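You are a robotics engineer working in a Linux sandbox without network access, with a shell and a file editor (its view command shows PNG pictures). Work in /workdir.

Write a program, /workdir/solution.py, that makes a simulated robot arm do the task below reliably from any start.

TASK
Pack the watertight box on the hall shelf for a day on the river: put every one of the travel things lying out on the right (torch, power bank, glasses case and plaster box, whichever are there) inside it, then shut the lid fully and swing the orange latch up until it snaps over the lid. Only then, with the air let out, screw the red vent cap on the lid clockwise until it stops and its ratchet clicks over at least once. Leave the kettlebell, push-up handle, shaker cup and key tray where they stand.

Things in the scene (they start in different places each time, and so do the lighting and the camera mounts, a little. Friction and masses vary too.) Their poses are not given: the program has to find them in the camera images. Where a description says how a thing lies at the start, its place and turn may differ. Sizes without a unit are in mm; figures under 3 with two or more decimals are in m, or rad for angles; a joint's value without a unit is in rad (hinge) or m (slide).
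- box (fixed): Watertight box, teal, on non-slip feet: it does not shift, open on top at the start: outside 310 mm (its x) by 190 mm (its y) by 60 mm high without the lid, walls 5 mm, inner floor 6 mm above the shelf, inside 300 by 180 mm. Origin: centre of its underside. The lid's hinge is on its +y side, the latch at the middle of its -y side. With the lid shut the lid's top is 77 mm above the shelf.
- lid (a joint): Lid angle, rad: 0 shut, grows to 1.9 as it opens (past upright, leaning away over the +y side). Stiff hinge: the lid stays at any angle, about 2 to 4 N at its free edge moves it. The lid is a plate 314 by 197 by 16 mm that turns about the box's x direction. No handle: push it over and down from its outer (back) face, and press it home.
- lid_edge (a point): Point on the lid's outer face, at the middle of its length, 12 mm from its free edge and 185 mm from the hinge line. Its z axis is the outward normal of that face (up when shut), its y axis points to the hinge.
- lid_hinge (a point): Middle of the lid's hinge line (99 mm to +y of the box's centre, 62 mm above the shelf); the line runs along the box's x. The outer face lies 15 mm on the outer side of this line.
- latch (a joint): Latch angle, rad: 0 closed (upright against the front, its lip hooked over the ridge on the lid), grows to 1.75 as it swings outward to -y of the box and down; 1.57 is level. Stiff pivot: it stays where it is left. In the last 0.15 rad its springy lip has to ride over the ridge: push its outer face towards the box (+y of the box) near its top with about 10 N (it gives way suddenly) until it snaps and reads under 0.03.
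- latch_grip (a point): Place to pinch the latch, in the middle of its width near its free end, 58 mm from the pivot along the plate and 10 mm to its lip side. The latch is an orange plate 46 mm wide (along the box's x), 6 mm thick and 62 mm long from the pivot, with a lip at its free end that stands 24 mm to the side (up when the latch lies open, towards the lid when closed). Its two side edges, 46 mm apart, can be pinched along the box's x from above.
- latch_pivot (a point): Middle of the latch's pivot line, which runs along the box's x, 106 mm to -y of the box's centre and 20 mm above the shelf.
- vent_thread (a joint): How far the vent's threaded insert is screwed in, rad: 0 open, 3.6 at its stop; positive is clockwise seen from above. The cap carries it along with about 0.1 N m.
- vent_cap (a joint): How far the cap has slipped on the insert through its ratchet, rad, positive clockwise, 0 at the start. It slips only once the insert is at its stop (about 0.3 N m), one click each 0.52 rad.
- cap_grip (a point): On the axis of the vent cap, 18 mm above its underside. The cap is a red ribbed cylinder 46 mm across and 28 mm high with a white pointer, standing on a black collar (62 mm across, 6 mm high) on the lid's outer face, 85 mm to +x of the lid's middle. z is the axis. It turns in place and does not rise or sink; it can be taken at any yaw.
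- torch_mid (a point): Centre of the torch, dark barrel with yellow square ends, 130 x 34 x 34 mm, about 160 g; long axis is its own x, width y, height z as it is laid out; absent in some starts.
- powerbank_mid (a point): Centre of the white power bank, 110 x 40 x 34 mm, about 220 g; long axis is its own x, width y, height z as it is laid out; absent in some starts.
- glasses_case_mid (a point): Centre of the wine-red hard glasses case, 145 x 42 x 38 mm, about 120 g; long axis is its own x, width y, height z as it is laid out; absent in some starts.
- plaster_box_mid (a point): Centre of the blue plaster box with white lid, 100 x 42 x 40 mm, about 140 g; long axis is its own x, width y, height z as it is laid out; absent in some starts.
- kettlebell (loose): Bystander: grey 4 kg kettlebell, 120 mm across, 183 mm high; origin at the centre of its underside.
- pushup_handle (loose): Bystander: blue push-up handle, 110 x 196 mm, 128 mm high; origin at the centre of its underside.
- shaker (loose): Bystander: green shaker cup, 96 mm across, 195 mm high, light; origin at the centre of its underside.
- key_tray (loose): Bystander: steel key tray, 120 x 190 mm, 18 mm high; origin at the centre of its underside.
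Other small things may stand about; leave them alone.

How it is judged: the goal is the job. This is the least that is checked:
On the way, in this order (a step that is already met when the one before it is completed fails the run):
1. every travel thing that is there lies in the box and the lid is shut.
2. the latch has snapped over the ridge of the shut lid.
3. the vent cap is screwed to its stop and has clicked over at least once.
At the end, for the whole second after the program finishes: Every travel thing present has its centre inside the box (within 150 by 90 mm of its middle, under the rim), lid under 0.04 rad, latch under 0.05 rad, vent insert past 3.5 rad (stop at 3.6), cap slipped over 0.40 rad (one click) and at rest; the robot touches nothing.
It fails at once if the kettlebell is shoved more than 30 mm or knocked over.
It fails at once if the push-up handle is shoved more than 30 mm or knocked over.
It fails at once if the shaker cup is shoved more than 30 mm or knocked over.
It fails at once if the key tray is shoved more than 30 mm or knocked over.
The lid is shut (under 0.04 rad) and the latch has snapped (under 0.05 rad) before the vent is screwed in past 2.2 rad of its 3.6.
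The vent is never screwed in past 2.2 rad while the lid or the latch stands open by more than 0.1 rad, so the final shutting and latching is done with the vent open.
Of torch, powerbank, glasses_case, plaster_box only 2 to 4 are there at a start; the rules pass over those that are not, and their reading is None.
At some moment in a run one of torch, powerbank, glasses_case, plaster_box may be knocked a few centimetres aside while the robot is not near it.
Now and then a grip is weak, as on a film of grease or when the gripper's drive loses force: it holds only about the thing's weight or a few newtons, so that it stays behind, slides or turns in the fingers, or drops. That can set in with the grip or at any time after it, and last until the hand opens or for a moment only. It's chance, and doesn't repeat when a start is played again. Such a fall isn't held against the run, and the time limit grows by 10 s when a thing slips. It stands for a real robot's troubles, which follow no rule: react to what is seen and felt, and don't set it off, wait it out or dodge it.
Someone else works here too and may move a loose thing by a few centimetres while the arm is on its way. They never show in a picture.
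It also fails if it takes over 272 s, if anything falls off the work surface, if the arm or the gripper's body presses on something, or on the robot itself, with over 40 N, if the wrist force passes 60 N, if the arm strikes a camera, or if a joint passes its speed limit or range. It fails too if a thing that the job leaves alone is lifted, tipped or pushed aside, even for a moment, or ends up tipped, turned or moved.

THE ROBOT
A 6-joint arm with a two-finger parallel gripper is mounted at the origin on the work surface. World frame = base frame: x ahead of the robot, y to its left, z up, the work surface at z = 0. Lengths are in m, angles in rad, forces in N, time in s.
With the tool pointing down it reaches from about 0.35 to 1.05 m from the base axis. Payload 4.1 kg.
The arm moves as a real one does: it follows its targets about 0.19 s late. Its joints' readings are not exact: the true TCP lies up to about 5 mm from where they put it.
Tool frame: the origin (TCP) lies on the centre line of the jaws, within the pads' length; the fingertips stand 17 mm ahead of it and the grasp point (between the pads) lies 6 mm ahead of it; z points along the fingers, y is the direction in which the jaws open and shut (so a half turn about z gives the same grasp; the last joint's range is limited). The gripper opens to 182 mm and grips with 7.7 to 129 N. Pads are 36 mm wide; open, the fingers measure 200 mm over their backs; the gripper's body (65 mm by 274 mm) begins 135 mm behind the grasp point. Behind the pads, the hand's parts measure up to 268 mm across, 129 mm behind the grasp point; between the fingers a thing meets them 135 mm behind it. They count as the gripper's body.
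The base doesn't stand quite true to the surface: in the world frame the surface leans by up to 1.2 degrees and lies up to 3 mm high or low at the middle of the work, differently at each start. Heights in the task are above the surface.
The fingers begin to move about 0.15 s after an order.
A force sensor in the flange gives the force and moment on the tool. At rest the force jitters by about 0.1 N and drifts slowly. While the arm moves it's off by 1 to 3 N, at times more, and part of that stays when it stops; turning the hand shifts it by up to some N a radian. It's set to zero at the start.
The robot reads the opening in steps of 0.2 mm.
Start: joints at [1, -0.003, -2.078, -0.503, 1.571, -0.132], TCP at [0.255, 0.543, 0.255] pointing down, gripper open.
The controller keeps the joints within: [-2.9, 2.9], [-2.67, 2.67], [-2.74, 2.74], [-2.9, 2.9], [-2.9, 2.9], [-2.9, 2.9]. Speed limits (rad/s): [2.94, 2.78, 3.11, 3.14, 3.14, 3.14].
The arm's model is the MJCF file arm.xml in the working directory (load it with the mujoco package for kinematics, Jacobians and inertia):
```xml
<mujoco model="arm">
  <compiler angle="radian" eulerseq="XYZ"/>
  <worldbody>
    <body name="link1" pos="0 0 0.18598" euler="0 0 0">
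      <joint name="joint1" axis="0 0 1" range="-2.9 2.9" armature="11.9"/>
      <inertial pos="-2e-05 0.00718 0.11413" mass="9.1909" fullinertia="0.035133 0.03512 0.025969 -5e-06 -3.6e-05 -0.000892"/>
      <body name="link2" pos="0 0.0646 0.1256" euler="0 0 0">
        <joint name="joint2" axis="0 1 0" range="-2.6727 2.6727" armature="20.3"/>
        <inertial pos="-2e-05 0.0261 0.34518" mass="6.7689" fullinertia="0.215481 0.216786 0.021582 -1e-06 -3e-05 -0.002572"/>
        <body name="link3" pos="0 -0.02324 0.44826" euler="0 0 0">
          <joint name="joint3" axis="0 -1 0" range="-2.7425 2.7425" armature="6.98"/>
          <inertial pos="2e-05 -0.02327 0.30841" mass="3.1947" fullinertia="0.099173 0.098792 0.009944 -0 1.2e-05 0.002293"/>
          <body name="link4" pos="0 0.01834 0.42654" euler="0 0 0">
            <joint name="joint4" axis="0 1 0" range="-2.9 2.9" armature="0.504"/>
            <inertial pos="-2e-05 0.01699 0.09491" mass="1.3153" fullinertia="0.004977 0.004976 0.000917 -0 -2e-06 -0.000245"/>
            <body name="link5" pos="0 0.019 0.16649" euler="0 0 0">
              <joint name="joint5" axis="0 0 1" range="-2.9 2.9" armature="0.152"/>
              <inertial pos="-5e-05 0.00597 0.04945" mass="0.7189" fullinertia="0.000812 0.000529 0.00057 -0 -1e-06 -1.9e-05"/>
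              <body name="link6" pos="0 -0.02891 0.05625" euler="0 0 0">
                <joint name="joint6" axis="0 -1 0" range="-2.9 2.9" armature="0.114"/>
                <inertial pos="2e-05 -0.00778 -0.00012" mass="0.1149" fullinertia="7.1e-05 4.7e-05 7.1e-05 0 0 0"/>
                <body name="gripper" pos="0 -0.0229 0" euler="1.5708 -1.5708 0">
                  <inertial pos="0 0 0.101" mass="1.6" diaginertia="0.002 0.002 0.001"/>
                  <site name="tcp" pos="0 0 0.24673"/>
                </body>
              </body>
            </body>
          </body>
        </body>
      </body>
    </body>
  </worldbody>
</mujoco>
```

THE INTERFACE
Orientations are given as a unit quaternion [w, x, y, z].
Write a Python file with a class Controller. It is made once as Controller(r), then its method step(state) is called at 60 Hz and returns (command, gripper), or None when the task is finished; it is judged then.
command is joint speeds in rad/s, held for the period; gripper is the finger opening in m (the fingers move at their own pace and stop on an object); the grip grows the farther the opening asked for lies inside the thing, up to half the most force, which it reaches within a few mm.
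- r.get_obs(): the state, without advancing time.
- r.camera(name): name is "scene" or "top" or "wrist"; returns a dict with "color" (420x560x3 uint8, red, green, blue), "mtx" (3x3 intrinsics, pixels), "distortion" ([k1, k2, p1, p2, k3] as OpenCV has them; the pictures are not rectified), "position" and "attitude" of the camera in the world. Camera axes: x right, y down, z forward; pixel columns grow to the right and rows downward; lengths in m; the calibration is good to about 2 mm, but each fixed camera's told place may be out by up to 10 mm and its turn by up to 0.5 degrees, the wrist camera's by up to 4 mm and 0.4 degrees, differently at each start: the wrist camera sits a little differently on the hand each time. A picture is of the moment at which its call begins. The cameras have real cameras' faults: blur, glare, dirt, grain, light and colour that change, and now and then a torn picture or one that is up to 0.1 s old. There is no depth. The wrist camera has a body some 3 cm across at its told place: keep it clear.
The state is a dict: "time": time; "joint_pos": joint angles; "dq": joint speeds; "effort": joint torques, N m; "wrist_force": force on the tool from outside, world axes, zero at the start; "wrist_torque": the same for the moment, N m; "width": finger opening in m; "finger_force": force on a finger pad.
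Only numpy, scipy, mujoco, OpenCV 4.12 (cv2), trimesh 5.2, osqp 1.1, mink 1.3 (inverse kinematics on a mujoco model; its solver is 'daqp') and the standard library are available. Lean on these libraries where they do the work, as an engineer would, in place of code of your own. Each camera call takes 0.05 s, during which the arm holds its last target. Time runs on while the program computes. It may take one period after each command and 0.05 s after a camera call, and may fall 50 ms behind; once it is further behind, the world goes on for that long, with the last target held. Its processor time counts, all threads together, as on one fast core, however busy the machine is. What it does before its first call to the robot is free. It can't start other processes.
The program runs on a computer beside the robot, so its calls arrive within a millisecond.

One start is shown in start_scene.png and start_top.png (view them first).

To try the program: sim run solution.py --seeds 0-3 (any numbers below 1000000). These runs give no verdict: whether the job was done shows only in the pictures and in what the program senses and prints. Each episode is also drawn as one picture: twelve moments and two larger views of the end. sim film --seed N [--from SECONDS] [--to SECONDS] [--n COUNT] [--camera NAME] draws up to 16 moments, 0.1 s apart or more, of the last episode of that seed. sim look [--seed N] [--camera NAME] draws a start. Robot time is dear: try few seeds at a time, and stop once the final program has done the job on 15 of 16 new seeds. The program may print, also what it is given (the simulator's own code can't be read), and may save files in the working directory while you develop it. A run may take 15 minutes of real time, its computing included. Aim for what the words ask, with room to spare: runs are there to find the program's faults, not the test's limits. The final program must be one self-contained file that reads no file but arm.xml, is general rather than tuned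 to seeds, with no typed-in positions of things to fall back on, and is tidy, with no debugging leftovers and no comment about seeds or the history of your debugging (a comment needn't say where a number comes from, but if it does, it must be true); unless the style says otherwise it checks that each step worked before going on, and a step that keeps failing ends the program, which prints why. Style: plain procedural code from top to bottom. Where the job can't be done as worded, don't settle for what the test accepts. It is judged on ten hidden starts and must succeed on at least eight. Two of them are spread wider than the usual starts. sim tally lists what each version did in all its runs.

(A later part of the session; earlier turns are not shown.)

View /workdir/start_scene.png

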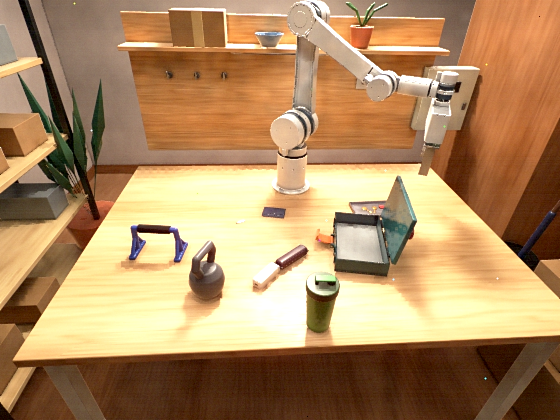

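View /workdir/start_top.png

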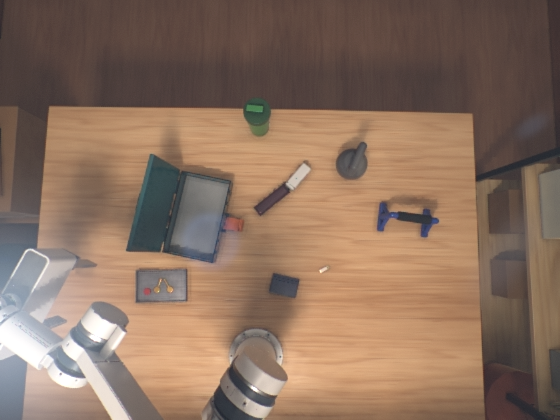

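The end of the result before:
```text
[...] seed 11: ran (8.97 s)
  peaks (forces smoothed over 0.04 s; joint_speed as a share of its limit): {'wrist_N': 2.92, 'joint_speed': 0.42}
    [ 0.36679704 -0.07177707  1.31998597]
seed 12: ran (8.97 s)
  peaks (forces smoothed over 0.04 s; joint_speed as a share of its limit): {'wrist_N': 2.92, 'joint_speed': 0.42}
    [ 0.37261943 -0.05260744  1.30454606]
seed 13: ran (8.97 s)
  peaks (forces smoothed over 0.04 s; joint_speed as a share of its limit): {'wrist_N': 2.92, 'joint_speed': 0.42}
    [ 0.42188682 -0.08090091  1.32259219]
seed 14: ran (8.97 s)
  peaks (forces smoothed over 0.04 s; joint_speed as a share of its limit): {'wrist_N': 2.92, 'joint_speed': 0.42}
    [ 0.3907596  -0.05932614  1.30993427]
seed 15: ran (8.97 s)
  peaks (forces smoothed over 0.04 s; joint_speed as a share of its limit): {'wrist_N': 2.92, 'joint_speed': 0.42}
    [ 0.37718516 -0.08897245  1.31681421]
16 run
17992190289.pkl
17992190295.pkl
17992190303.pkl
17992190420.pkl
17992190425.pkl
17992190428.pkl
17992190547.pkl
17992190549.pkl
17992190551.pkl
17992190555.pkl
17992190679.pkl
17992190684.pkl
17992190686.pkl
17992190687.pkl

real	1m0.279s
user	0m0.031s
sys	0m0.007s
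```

```bash
cd /workdir; cat > dev/ren.py <<'E'
import pickle,glob,os,numpy as np,cv2
xs=[.39311249,.39195403,.38050038,.37152775,.3875483,.38272149,.42629988,.35385391,.41327783,.40291669,.42740124,.36679704,.37261943,.42188682,.3907596,.37718516]
for f in glob.glob('dev/d1/1799*.pkl'):
    try:
        p,l=pickle.load(open(f,'rb'))
    except Exception as e: print(f,e); os.remove(f); continue
    os.rename(f,'dev/d1/s%02d.pkl'%np.argmin(abs(np.array(xs)-p[0]['position'][0])))
rows=[]
for f in sorted(glob.glob('dev/d1/s*.pkl')):
    p,l=pickle.load(open(f,'rb')); print(f,p[1]['position'].round(2),p[1]['mtx'][0,0],p[6]['mtx'][0,0].round(),p[6]['distortion'])
    r=np.hstack([p[i]['color'][...,::-1] for i in (1,6,9,12)]).copy(); cv2.putText(r,f[-7:-4],(5,25),0,1,(0,255,255),2); rows.append(r)
for k in range(0,len(rows),5): cv2.imwrite(f'm{k//5}.png',np.vstack(rows[k:k+5]))
E
python dev/ren.py
```

View /workdir/m0.png

View /workdir/m1.png

View /workdir/m2.png

```text
dev/d1/s00.pkl [ 1.51 -0.19  0.88] 334.5125 427.0 [0. 0. 0. 0. 0.]
dev/d1/s01.pkl [ 1.53 -0.2   0.82] 334.5125 427.0 [0. 0. 0. 0. 0.]
dev/d1/s02.pkl [ 1.52 -0.18  0.86] 334.5125 427.0 [0. 0. 0. 0. 0.]
dev/d1/s05.pkl [ 1.52 -0.21  0.86] 334.5125 427.0 [0. 0. 0. 0. 0.]
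dev/d1/s06.pkl [ 1.52 -0.19  0.85] 334.5125 427.0 [0. 0. 0. 0. 0.]
dev/d1/s07.pkl [ 1.49 -0.21  0.84] 334.5125 427.0 [0. 0. 0. 0. 0.]
dev/d1/s08.pkl [ 1.55 -0.18  0.83] 334.5125 427.0 [0. 0. 0. 0. 0.]
dev/d1/s09.pkl [ 1.53 -0.17  0.83] 334.5125 427.0 [0. 0. 0. 0. 0.]
dev/d1/s10.pkl [ 1.52 -0.18  0.84] 334.5125 427.0 [0. 0. 0. 0. 0.]
dev/d1/s11.pkl [ 1.5  -0.16  0.86] 334.5125 427.0 [0. 0. 0. 0. 0.]
dev/d1/s12.pkl [ 1.5  -0.16  0.88] 334.5125 427.0 [0. 0. 0. 0. 0.]
dev/d1/s13.pkl [ 1.54 -0.18  0.85] 334.5125 427.0 [0. 0. 0. 0. 0.]
dev/d1/s14.pkl [ 1.52 -0.18  0.86] 334.5125 427.0 [0. 0. 0. 0. 0.]
dev/d1/s15.pkl [ 1.51 -0.22  0.84] 334.5125 427.0 [0. 0. 0. 0. 0.]
```

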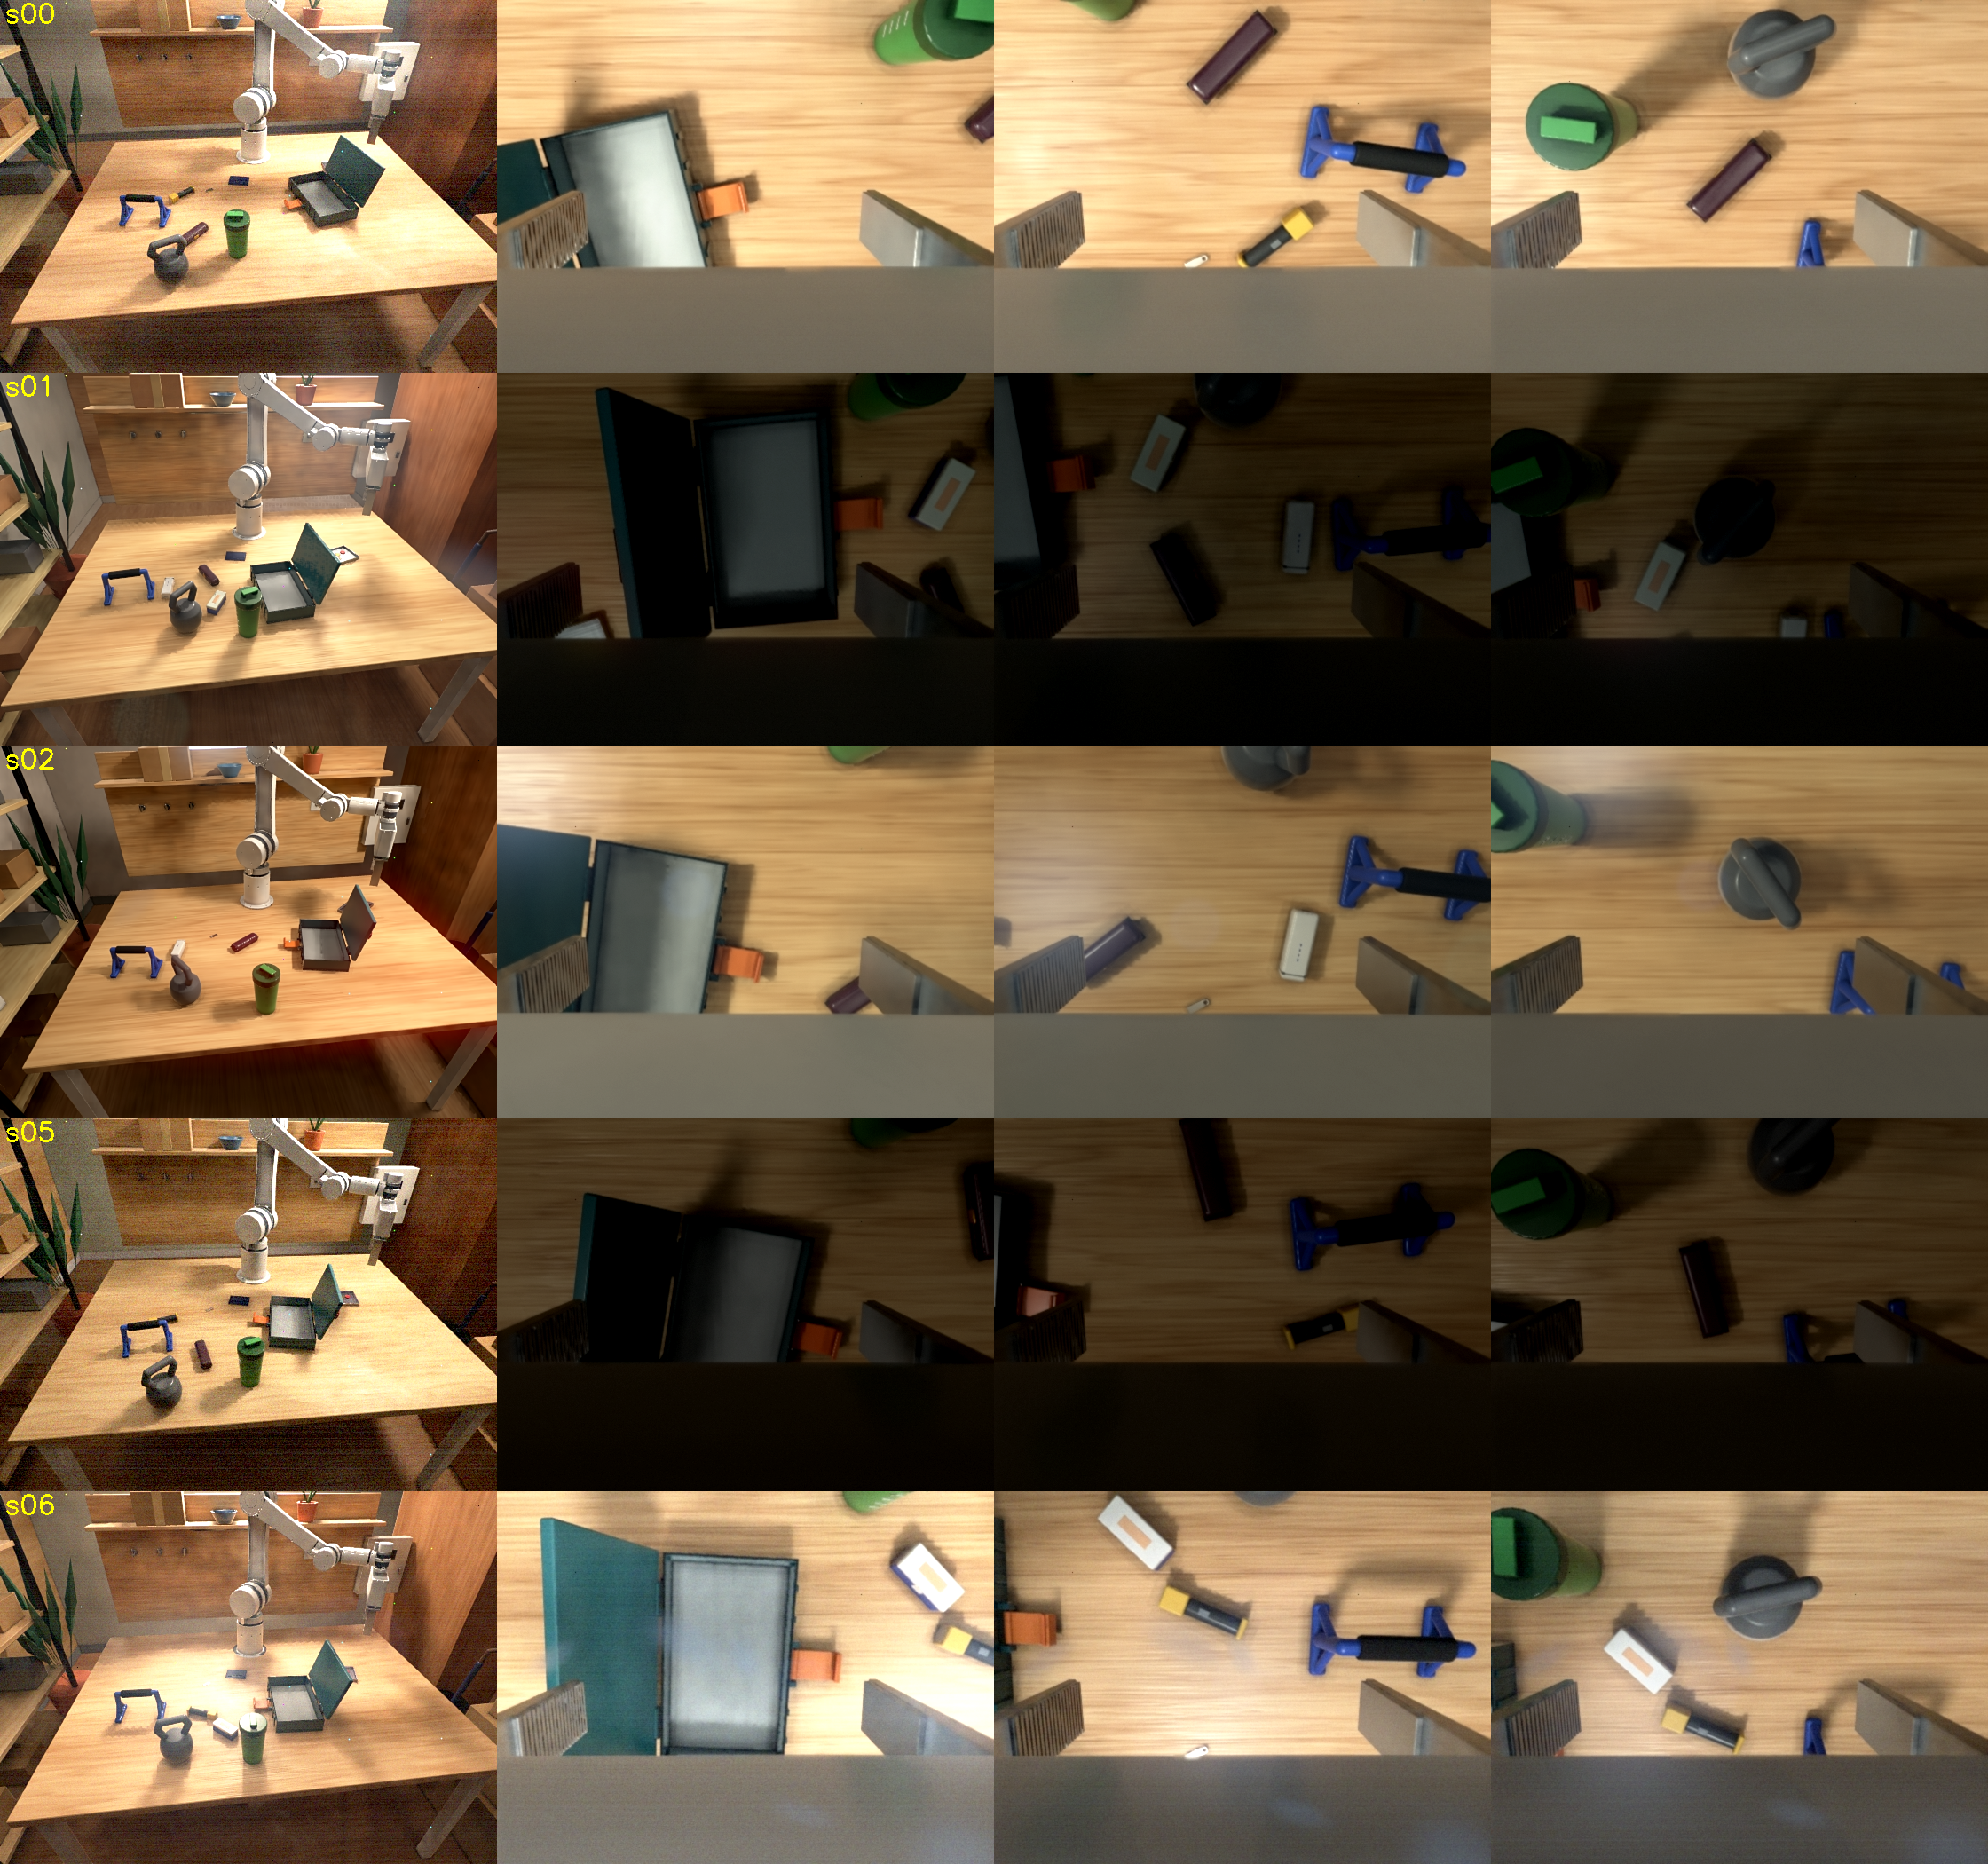

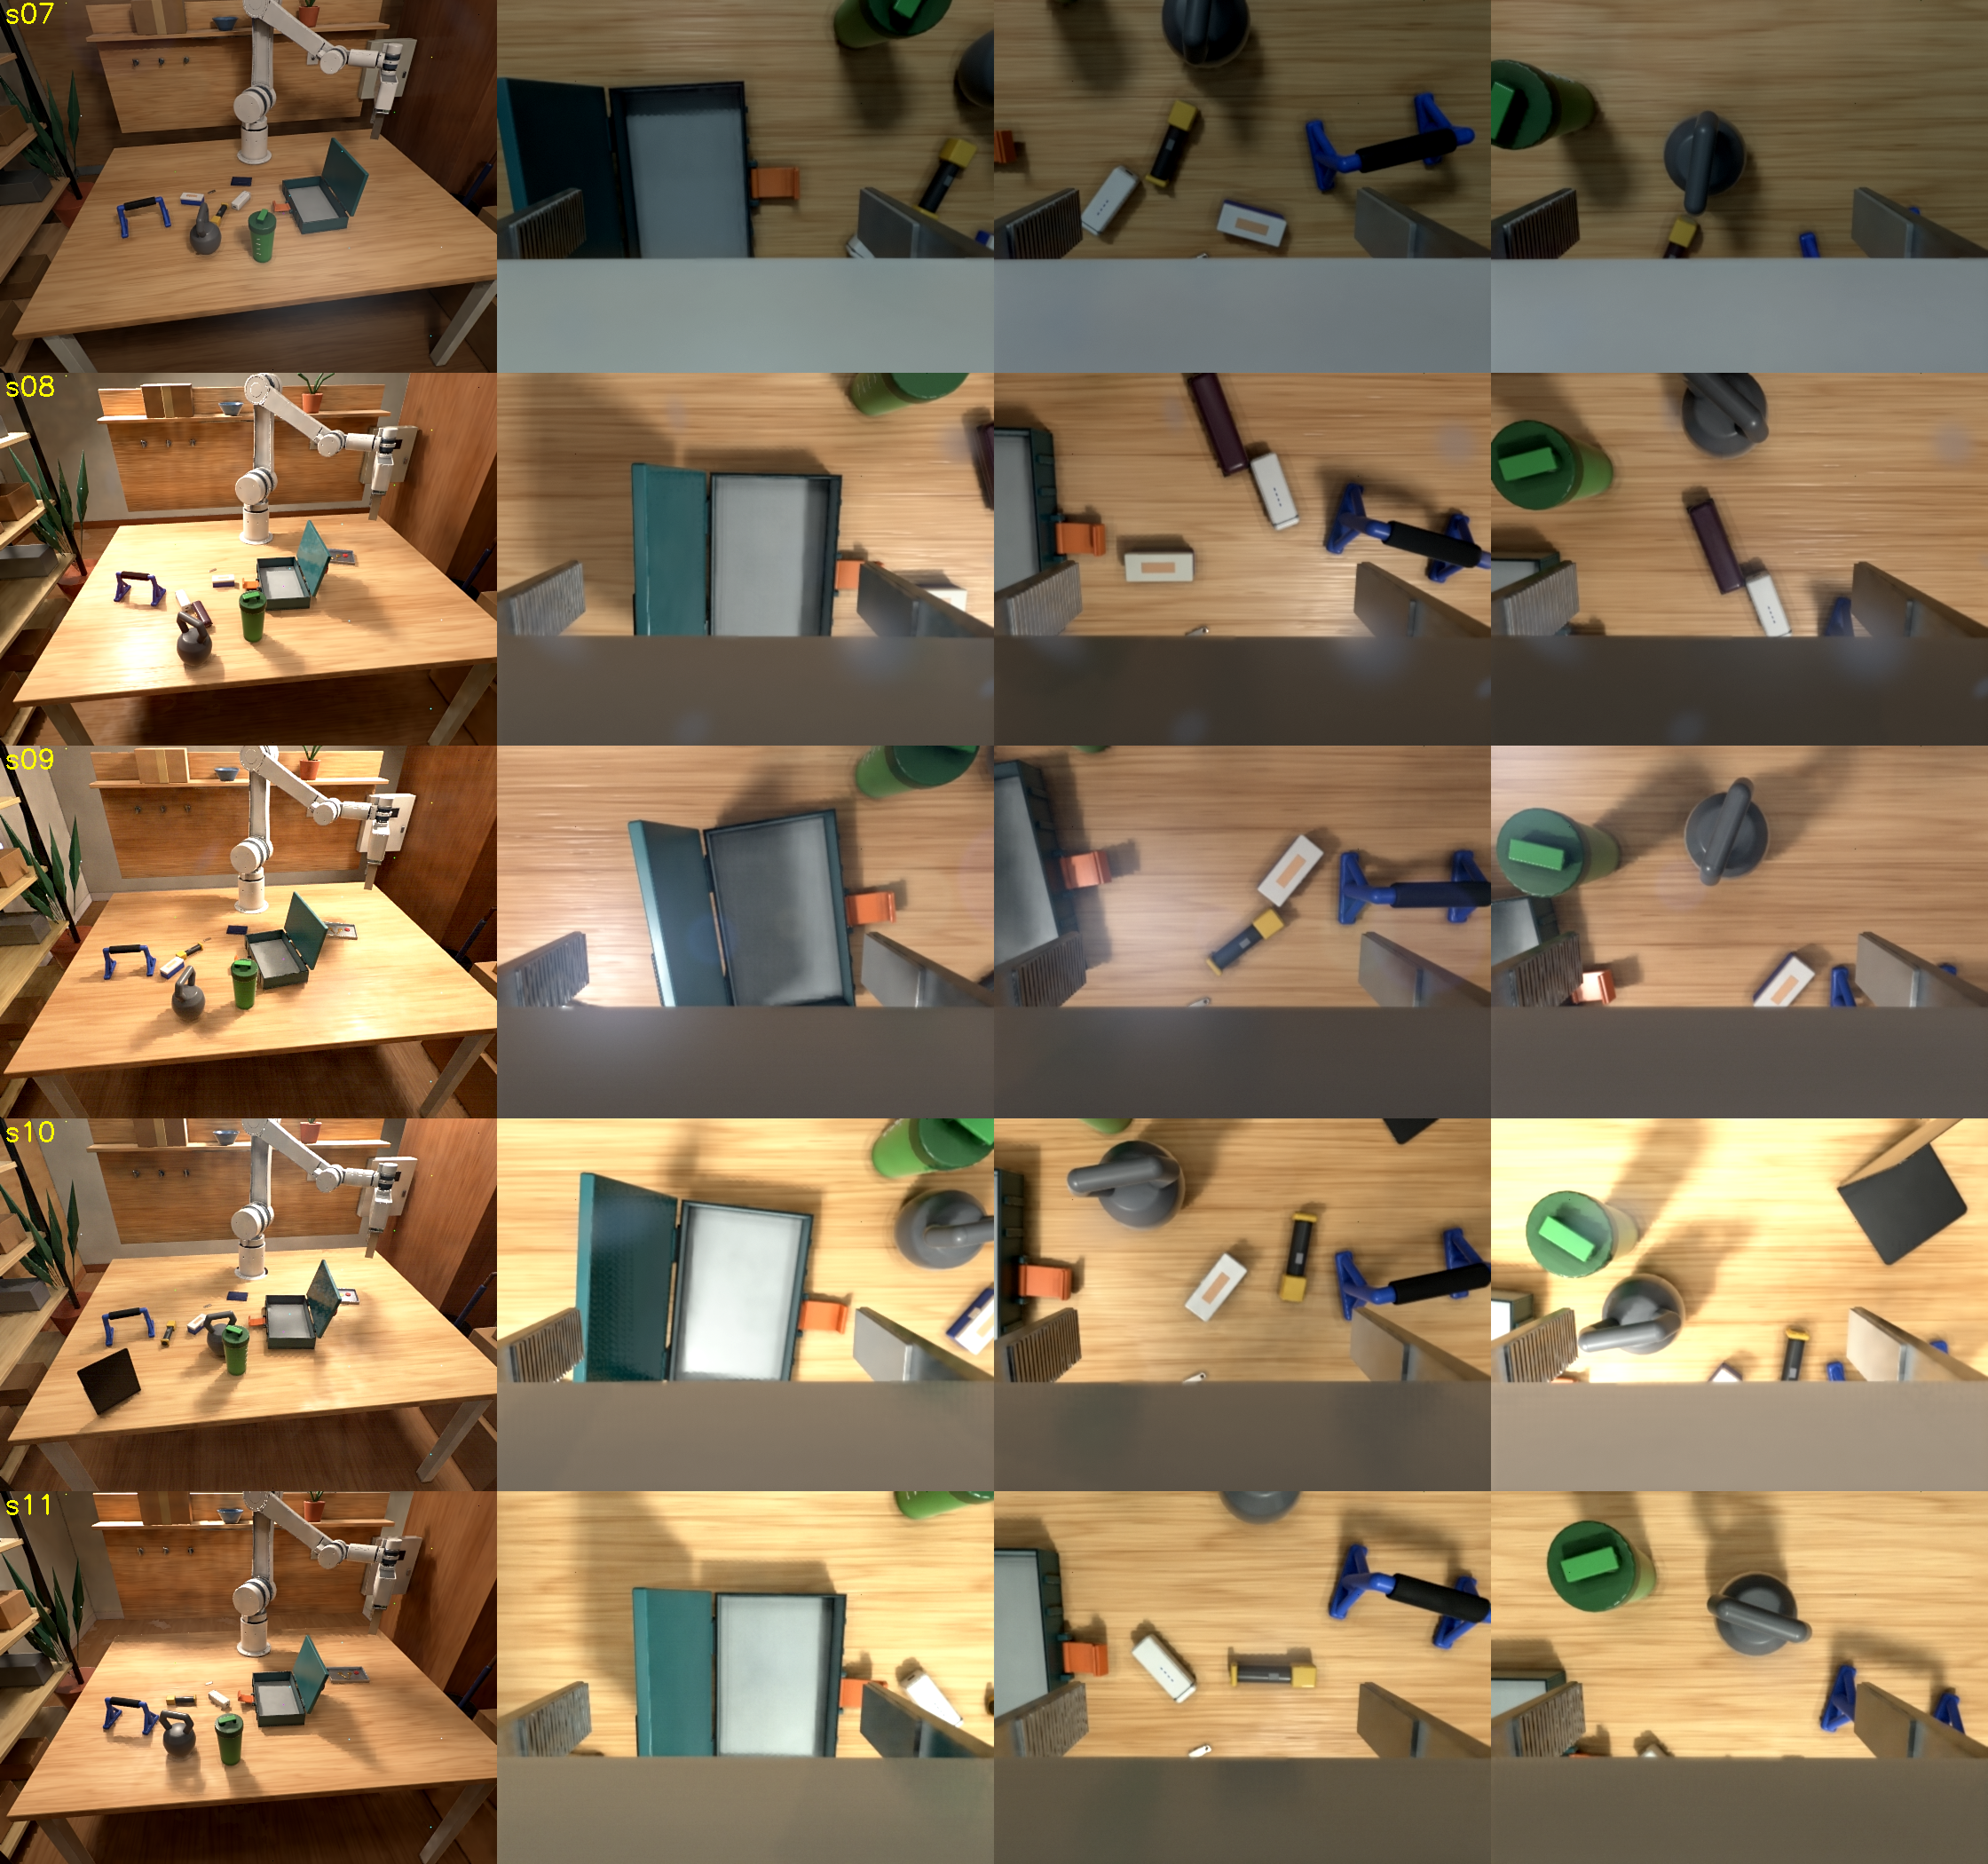

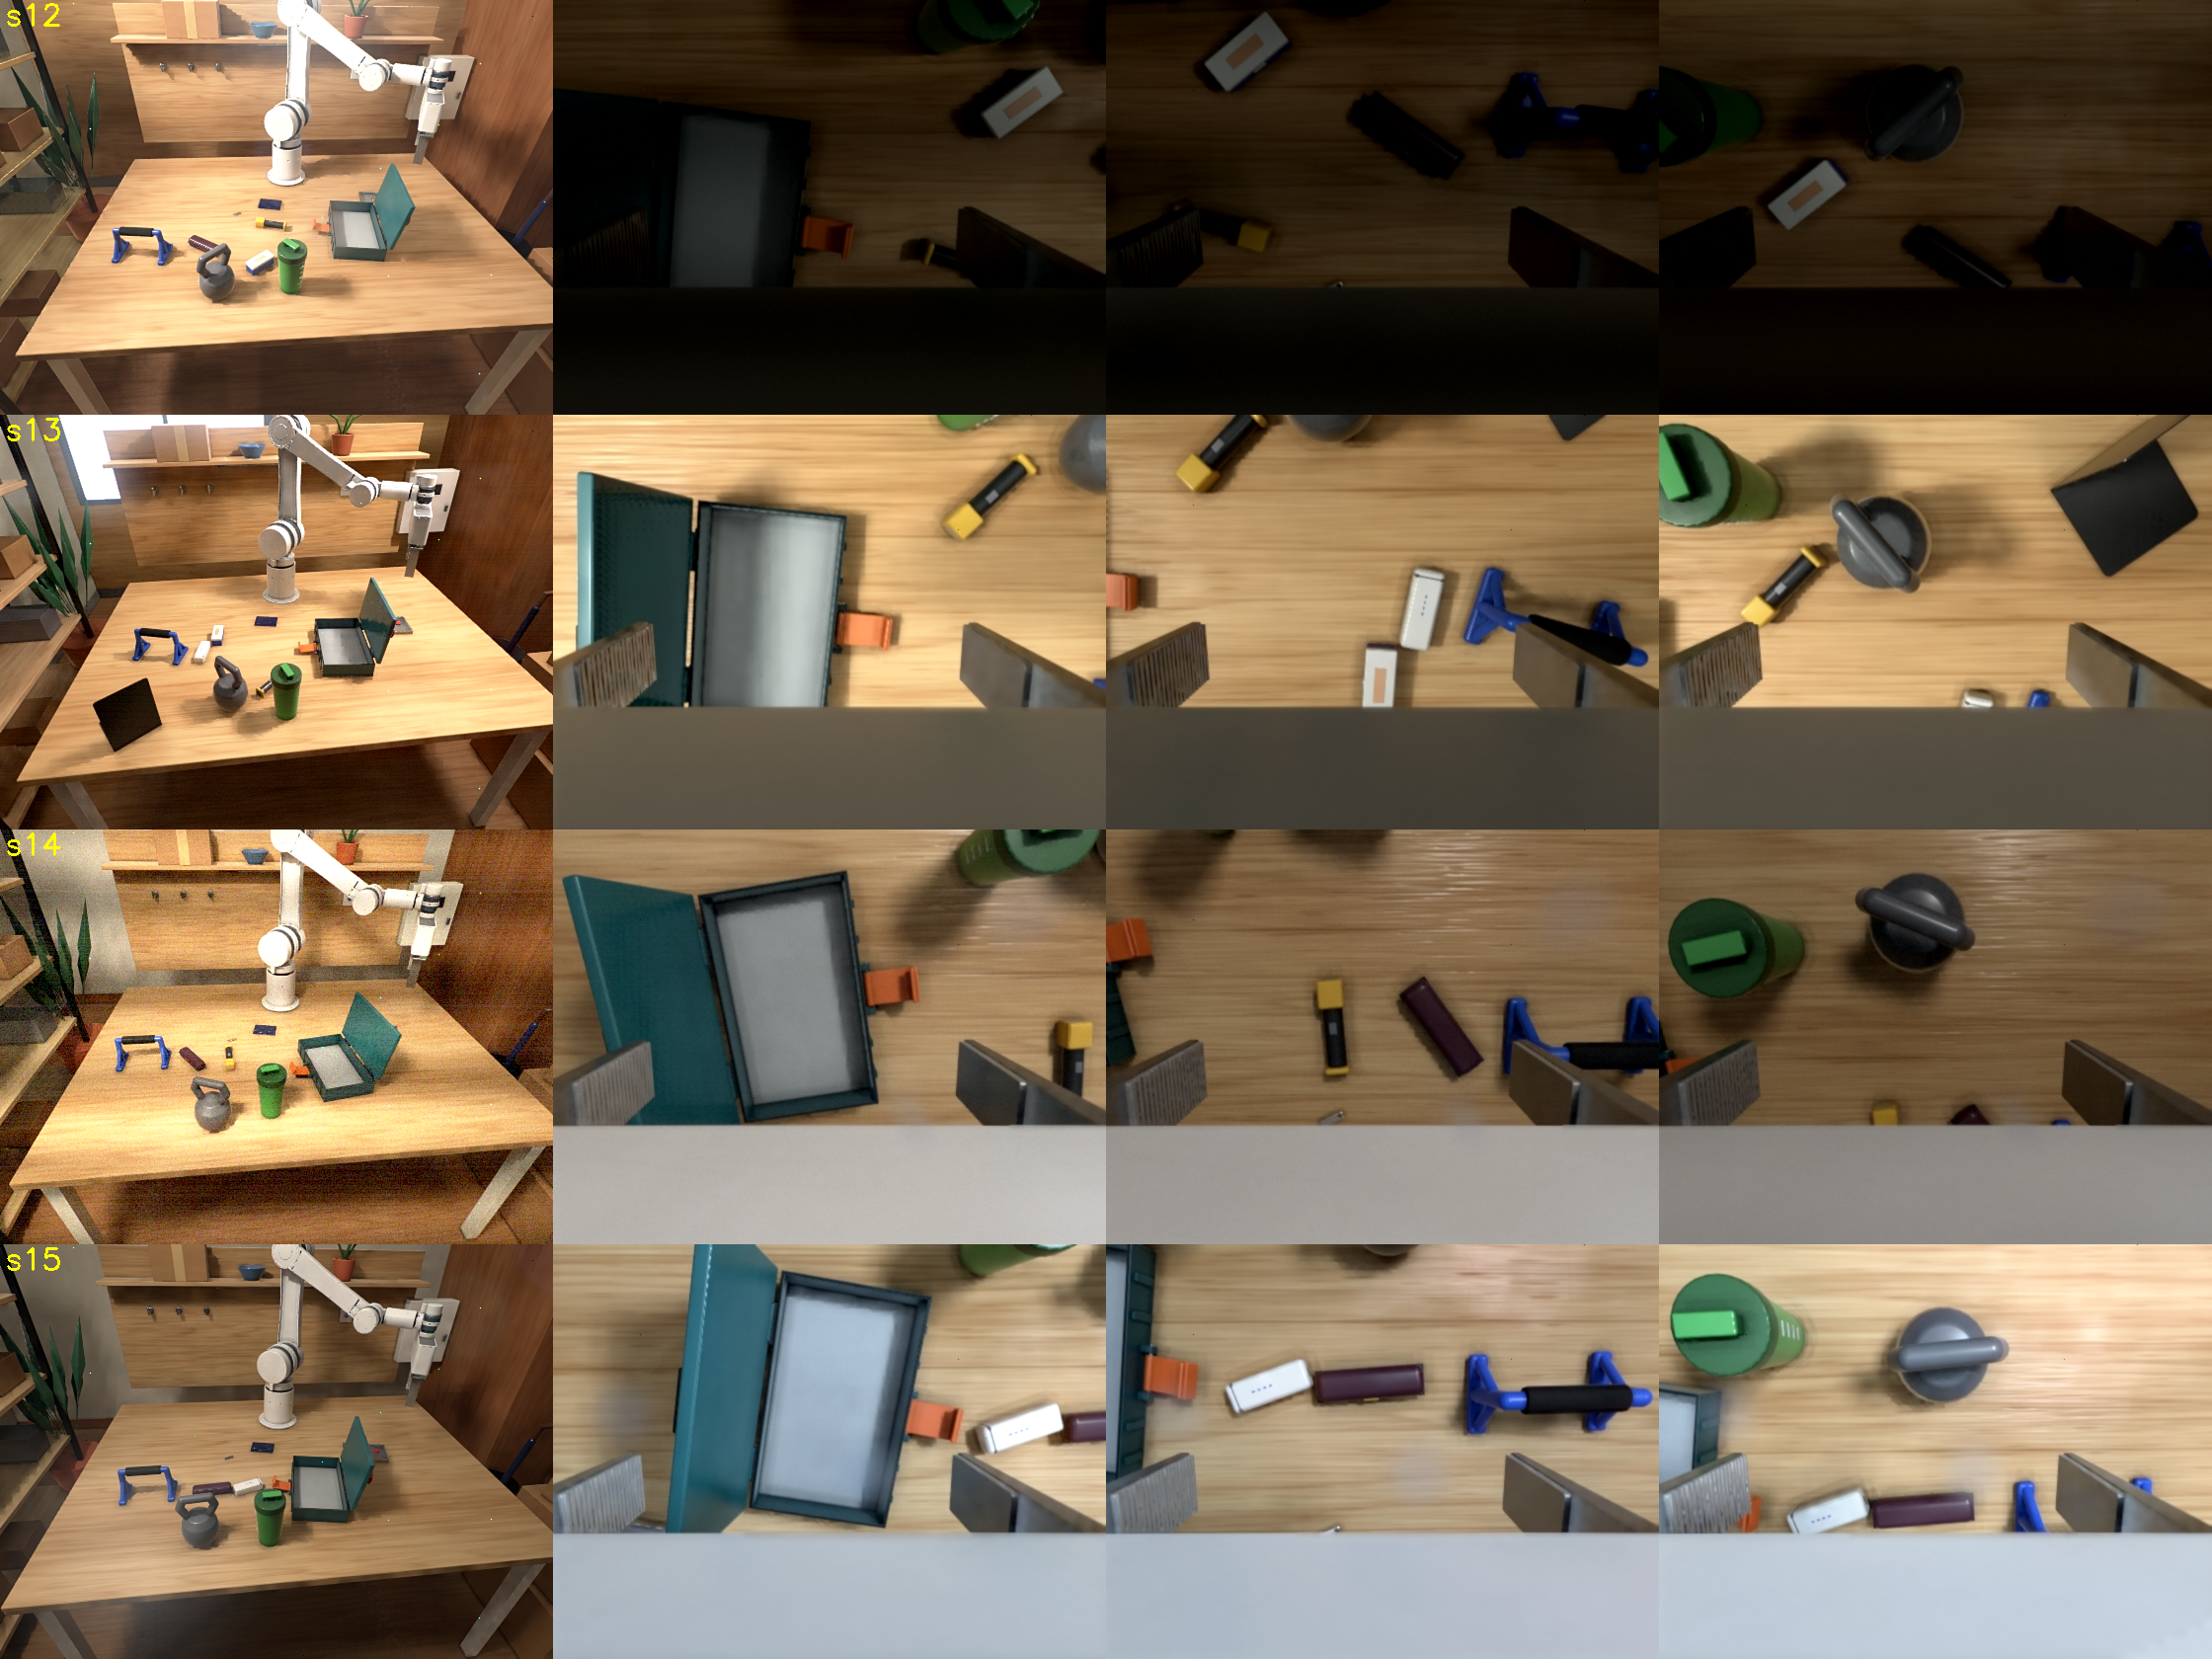

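```bash
cd /workdir; cat > dev/a.py <<'E'
import sys; sys.path.insert(0,'dev')
import pickle,glob,numpy as np,cv2
from probe0 import *
rows=[]
for f in sorted(glob.glob('dev/d1/s*.pkl')):
    p,l=pickle.load(open(f,'rb'))
    for i in (6,12):
        c=p[i]; P,R=fk(c['q']); Rc=Rot.from_quat(c['attitude'],scalar_first=True).as_matrix()
        print(f[-7:-4],(R.T@(c['position']-P)*1e3).round(1),Rot.from_matrix(R.T@Rc).as_euler('xyz',degrees=True).round(2),np.median(c['color'][:200],axis=(0,1)),c['color'][:290].min((0,1)))
    if f[-6:-4] in ('01','05','12','11','10','06'):
      r=[]
      for i in (0,6,9):
        im=np.median([p[i+k*(2 if i==0 else 1)]['color'] for k in range(3)],axis=0).astype('f4')
        T=np.median(im[:200] if i else im[120:300,200:450],axis=(0,1))
        o=np.log((im+.5)/T+.1)
        r.append(np.clip(180+o*75,0,255).astype('u1')[:300,:,::-1])
      rows.append(np.hstack(r))
cv2.imwrite('m.png',np.vstack(rows))
E
python dev/a.py; sim film --seed 13 --camera wrist --from 4.5 --to 8.9 --n 4
```

View /workdir/m.png

```text
s00 [  68.9    8.9 -227.6] [-1.119e+01 -4.000e-02  9.006e+01] [244. 198. 140.] [0 0 0]
s00 [  68.9    8.9 -227.5] [-1.119e+01 -4.000e-02  9.006e+01] [220. 175. 121.] [ 5 14 13]
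s01 [  68.9    8.9 -227.5] [-1.119e+01 -4.000e-02  9.006e+01] [45. 39. 18.] [0 0 0]
s01 [  68.9    8.9 -227.5] [-1.119e+01 -4.000e-02  9.006e+01] [34. 23.  5.] [0 0 0]
s02 [  68.9    8.9 -227.6] [-1.119e+01 -4.000e-02  9.006e+01] [187. 147.  94.] [2 7 5]
s02 [  68.7    9.  -228. ] [-1.116e+01 -2.000e-02  9.007e+01] [151. 117.  76.] [ 7 17 17]
s05 [  68.9    8.9 -227.6] [-1.119e+01 -4.000e-02  9.006e+01] [62. 45. 22.] [0 0 0]
s05 [  68.8    9.  -227.8] [-1.117e+01 -3.000e-02  9.007e+01] [59. 43. 19.] [0 0 0]
s06 [  68.9    8.9 -227.6] [-1.119e+01 -4.000e-02  9.006e+01] [201. 176. 144.] [ 7  7 13]
s06 [  68.9    9.  -227.6] [-1.119e+01 -4.000e-02  9.006e+01] [181. 147. 108.] [0 0 0]
s07 [  68.9    8.9 -227.6] [-1.119e+01 -4.000e-02  9.006e+01] [89. 81. 55.] [0 0 0]
s07 [  68.9    8.9 -227.5] [-1.119e+01 -4.000e-02  9.006e+01] [104.  90.  62.] [0 0 0]
s08 [  68.9    8.9 -227.6] [-1.119e+01 -4.000e-02  9.006e+01] [147. 122.  90.] [0 0 0]
s08 [  68.9    9.  -227.6] [-1.119e+01 -4.000e-02  9.006e+01] [160. 124.  85.] [0 0 0]
s09 [  68.9    8.8 -227.6] [-1.119e+01 -4.000e-02  9.006e+01] [176. 138. 106.] [ 0 12  4]
s09 [  68.9    8.9 -227.6] [-1.119e+01 -4.000e-02  9.006e+01] [167. 129.  97.] [ 9 22 23]
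s10 [  68.9    8.9 -227.6] [-1.119e+01 -4.000e-02  9.006e+01] [226. 197. 135.] [0 0 0]
s10 [  68.9    8.9 -227.5] [-1.119e+01 -4.000e-02  9.006e+01] [255. 215. 145.] [18 22 17]
s11 [  68.9    8.9 -227.5] [-1.119e+01 -4.000e-02  9.006e+01] [233. 196. 131.] [ 5 12  0]
s11 [  68.8    9.  -227.8] [-1.117e+01 -3.000e-02  9.006e+01] [222. 180. 118.] [0 4 0]
s12 [  68.9    8.9 -227.6] [-1.119e+01 -4.000e-02  9.006e+01] [37. 25.  7.] [0 0 0]
s12 [  68.6    9.1 -228. ] [-1.115e+01 -2.000e-02  9.007e+01] [48. 34. 14.] [0 0 0]
s13 [  68.9    8.9 -227.6] [-1.119e+01 -4.000e-02  9.006e+01] [192. 161. 108.] [0 0 0]
s13 [  68.9    8.9 -227.6] [-1.119e+01 -4.000e-02  9.006e+01] [162. 131.  88.] [0 0 0]
s14 [  68.9    8.7 -227.7] [-1.119e+01 -4.000e-02  9.004e+01] [133. 113.  81.] [0 0 0]
s14 [  68.9    8.9 -227.6] [-1.119e+01 -4.000e-02  9.006e+01] [115.  89.  59.] [0 0 0]
s15 [  68.9    8.9 -227.6] [-1.119e+01 -4.000e-02  9.006e+01] [157. 139. 116.] [0 0 0]
s15 [  68.9    8.9 -227.6] [-1.119e+01 -4.000e-02  9.006e+01] [216. 190. 154.] [0 9 0]
picture: /workdir/pics/part_0_13.png
```

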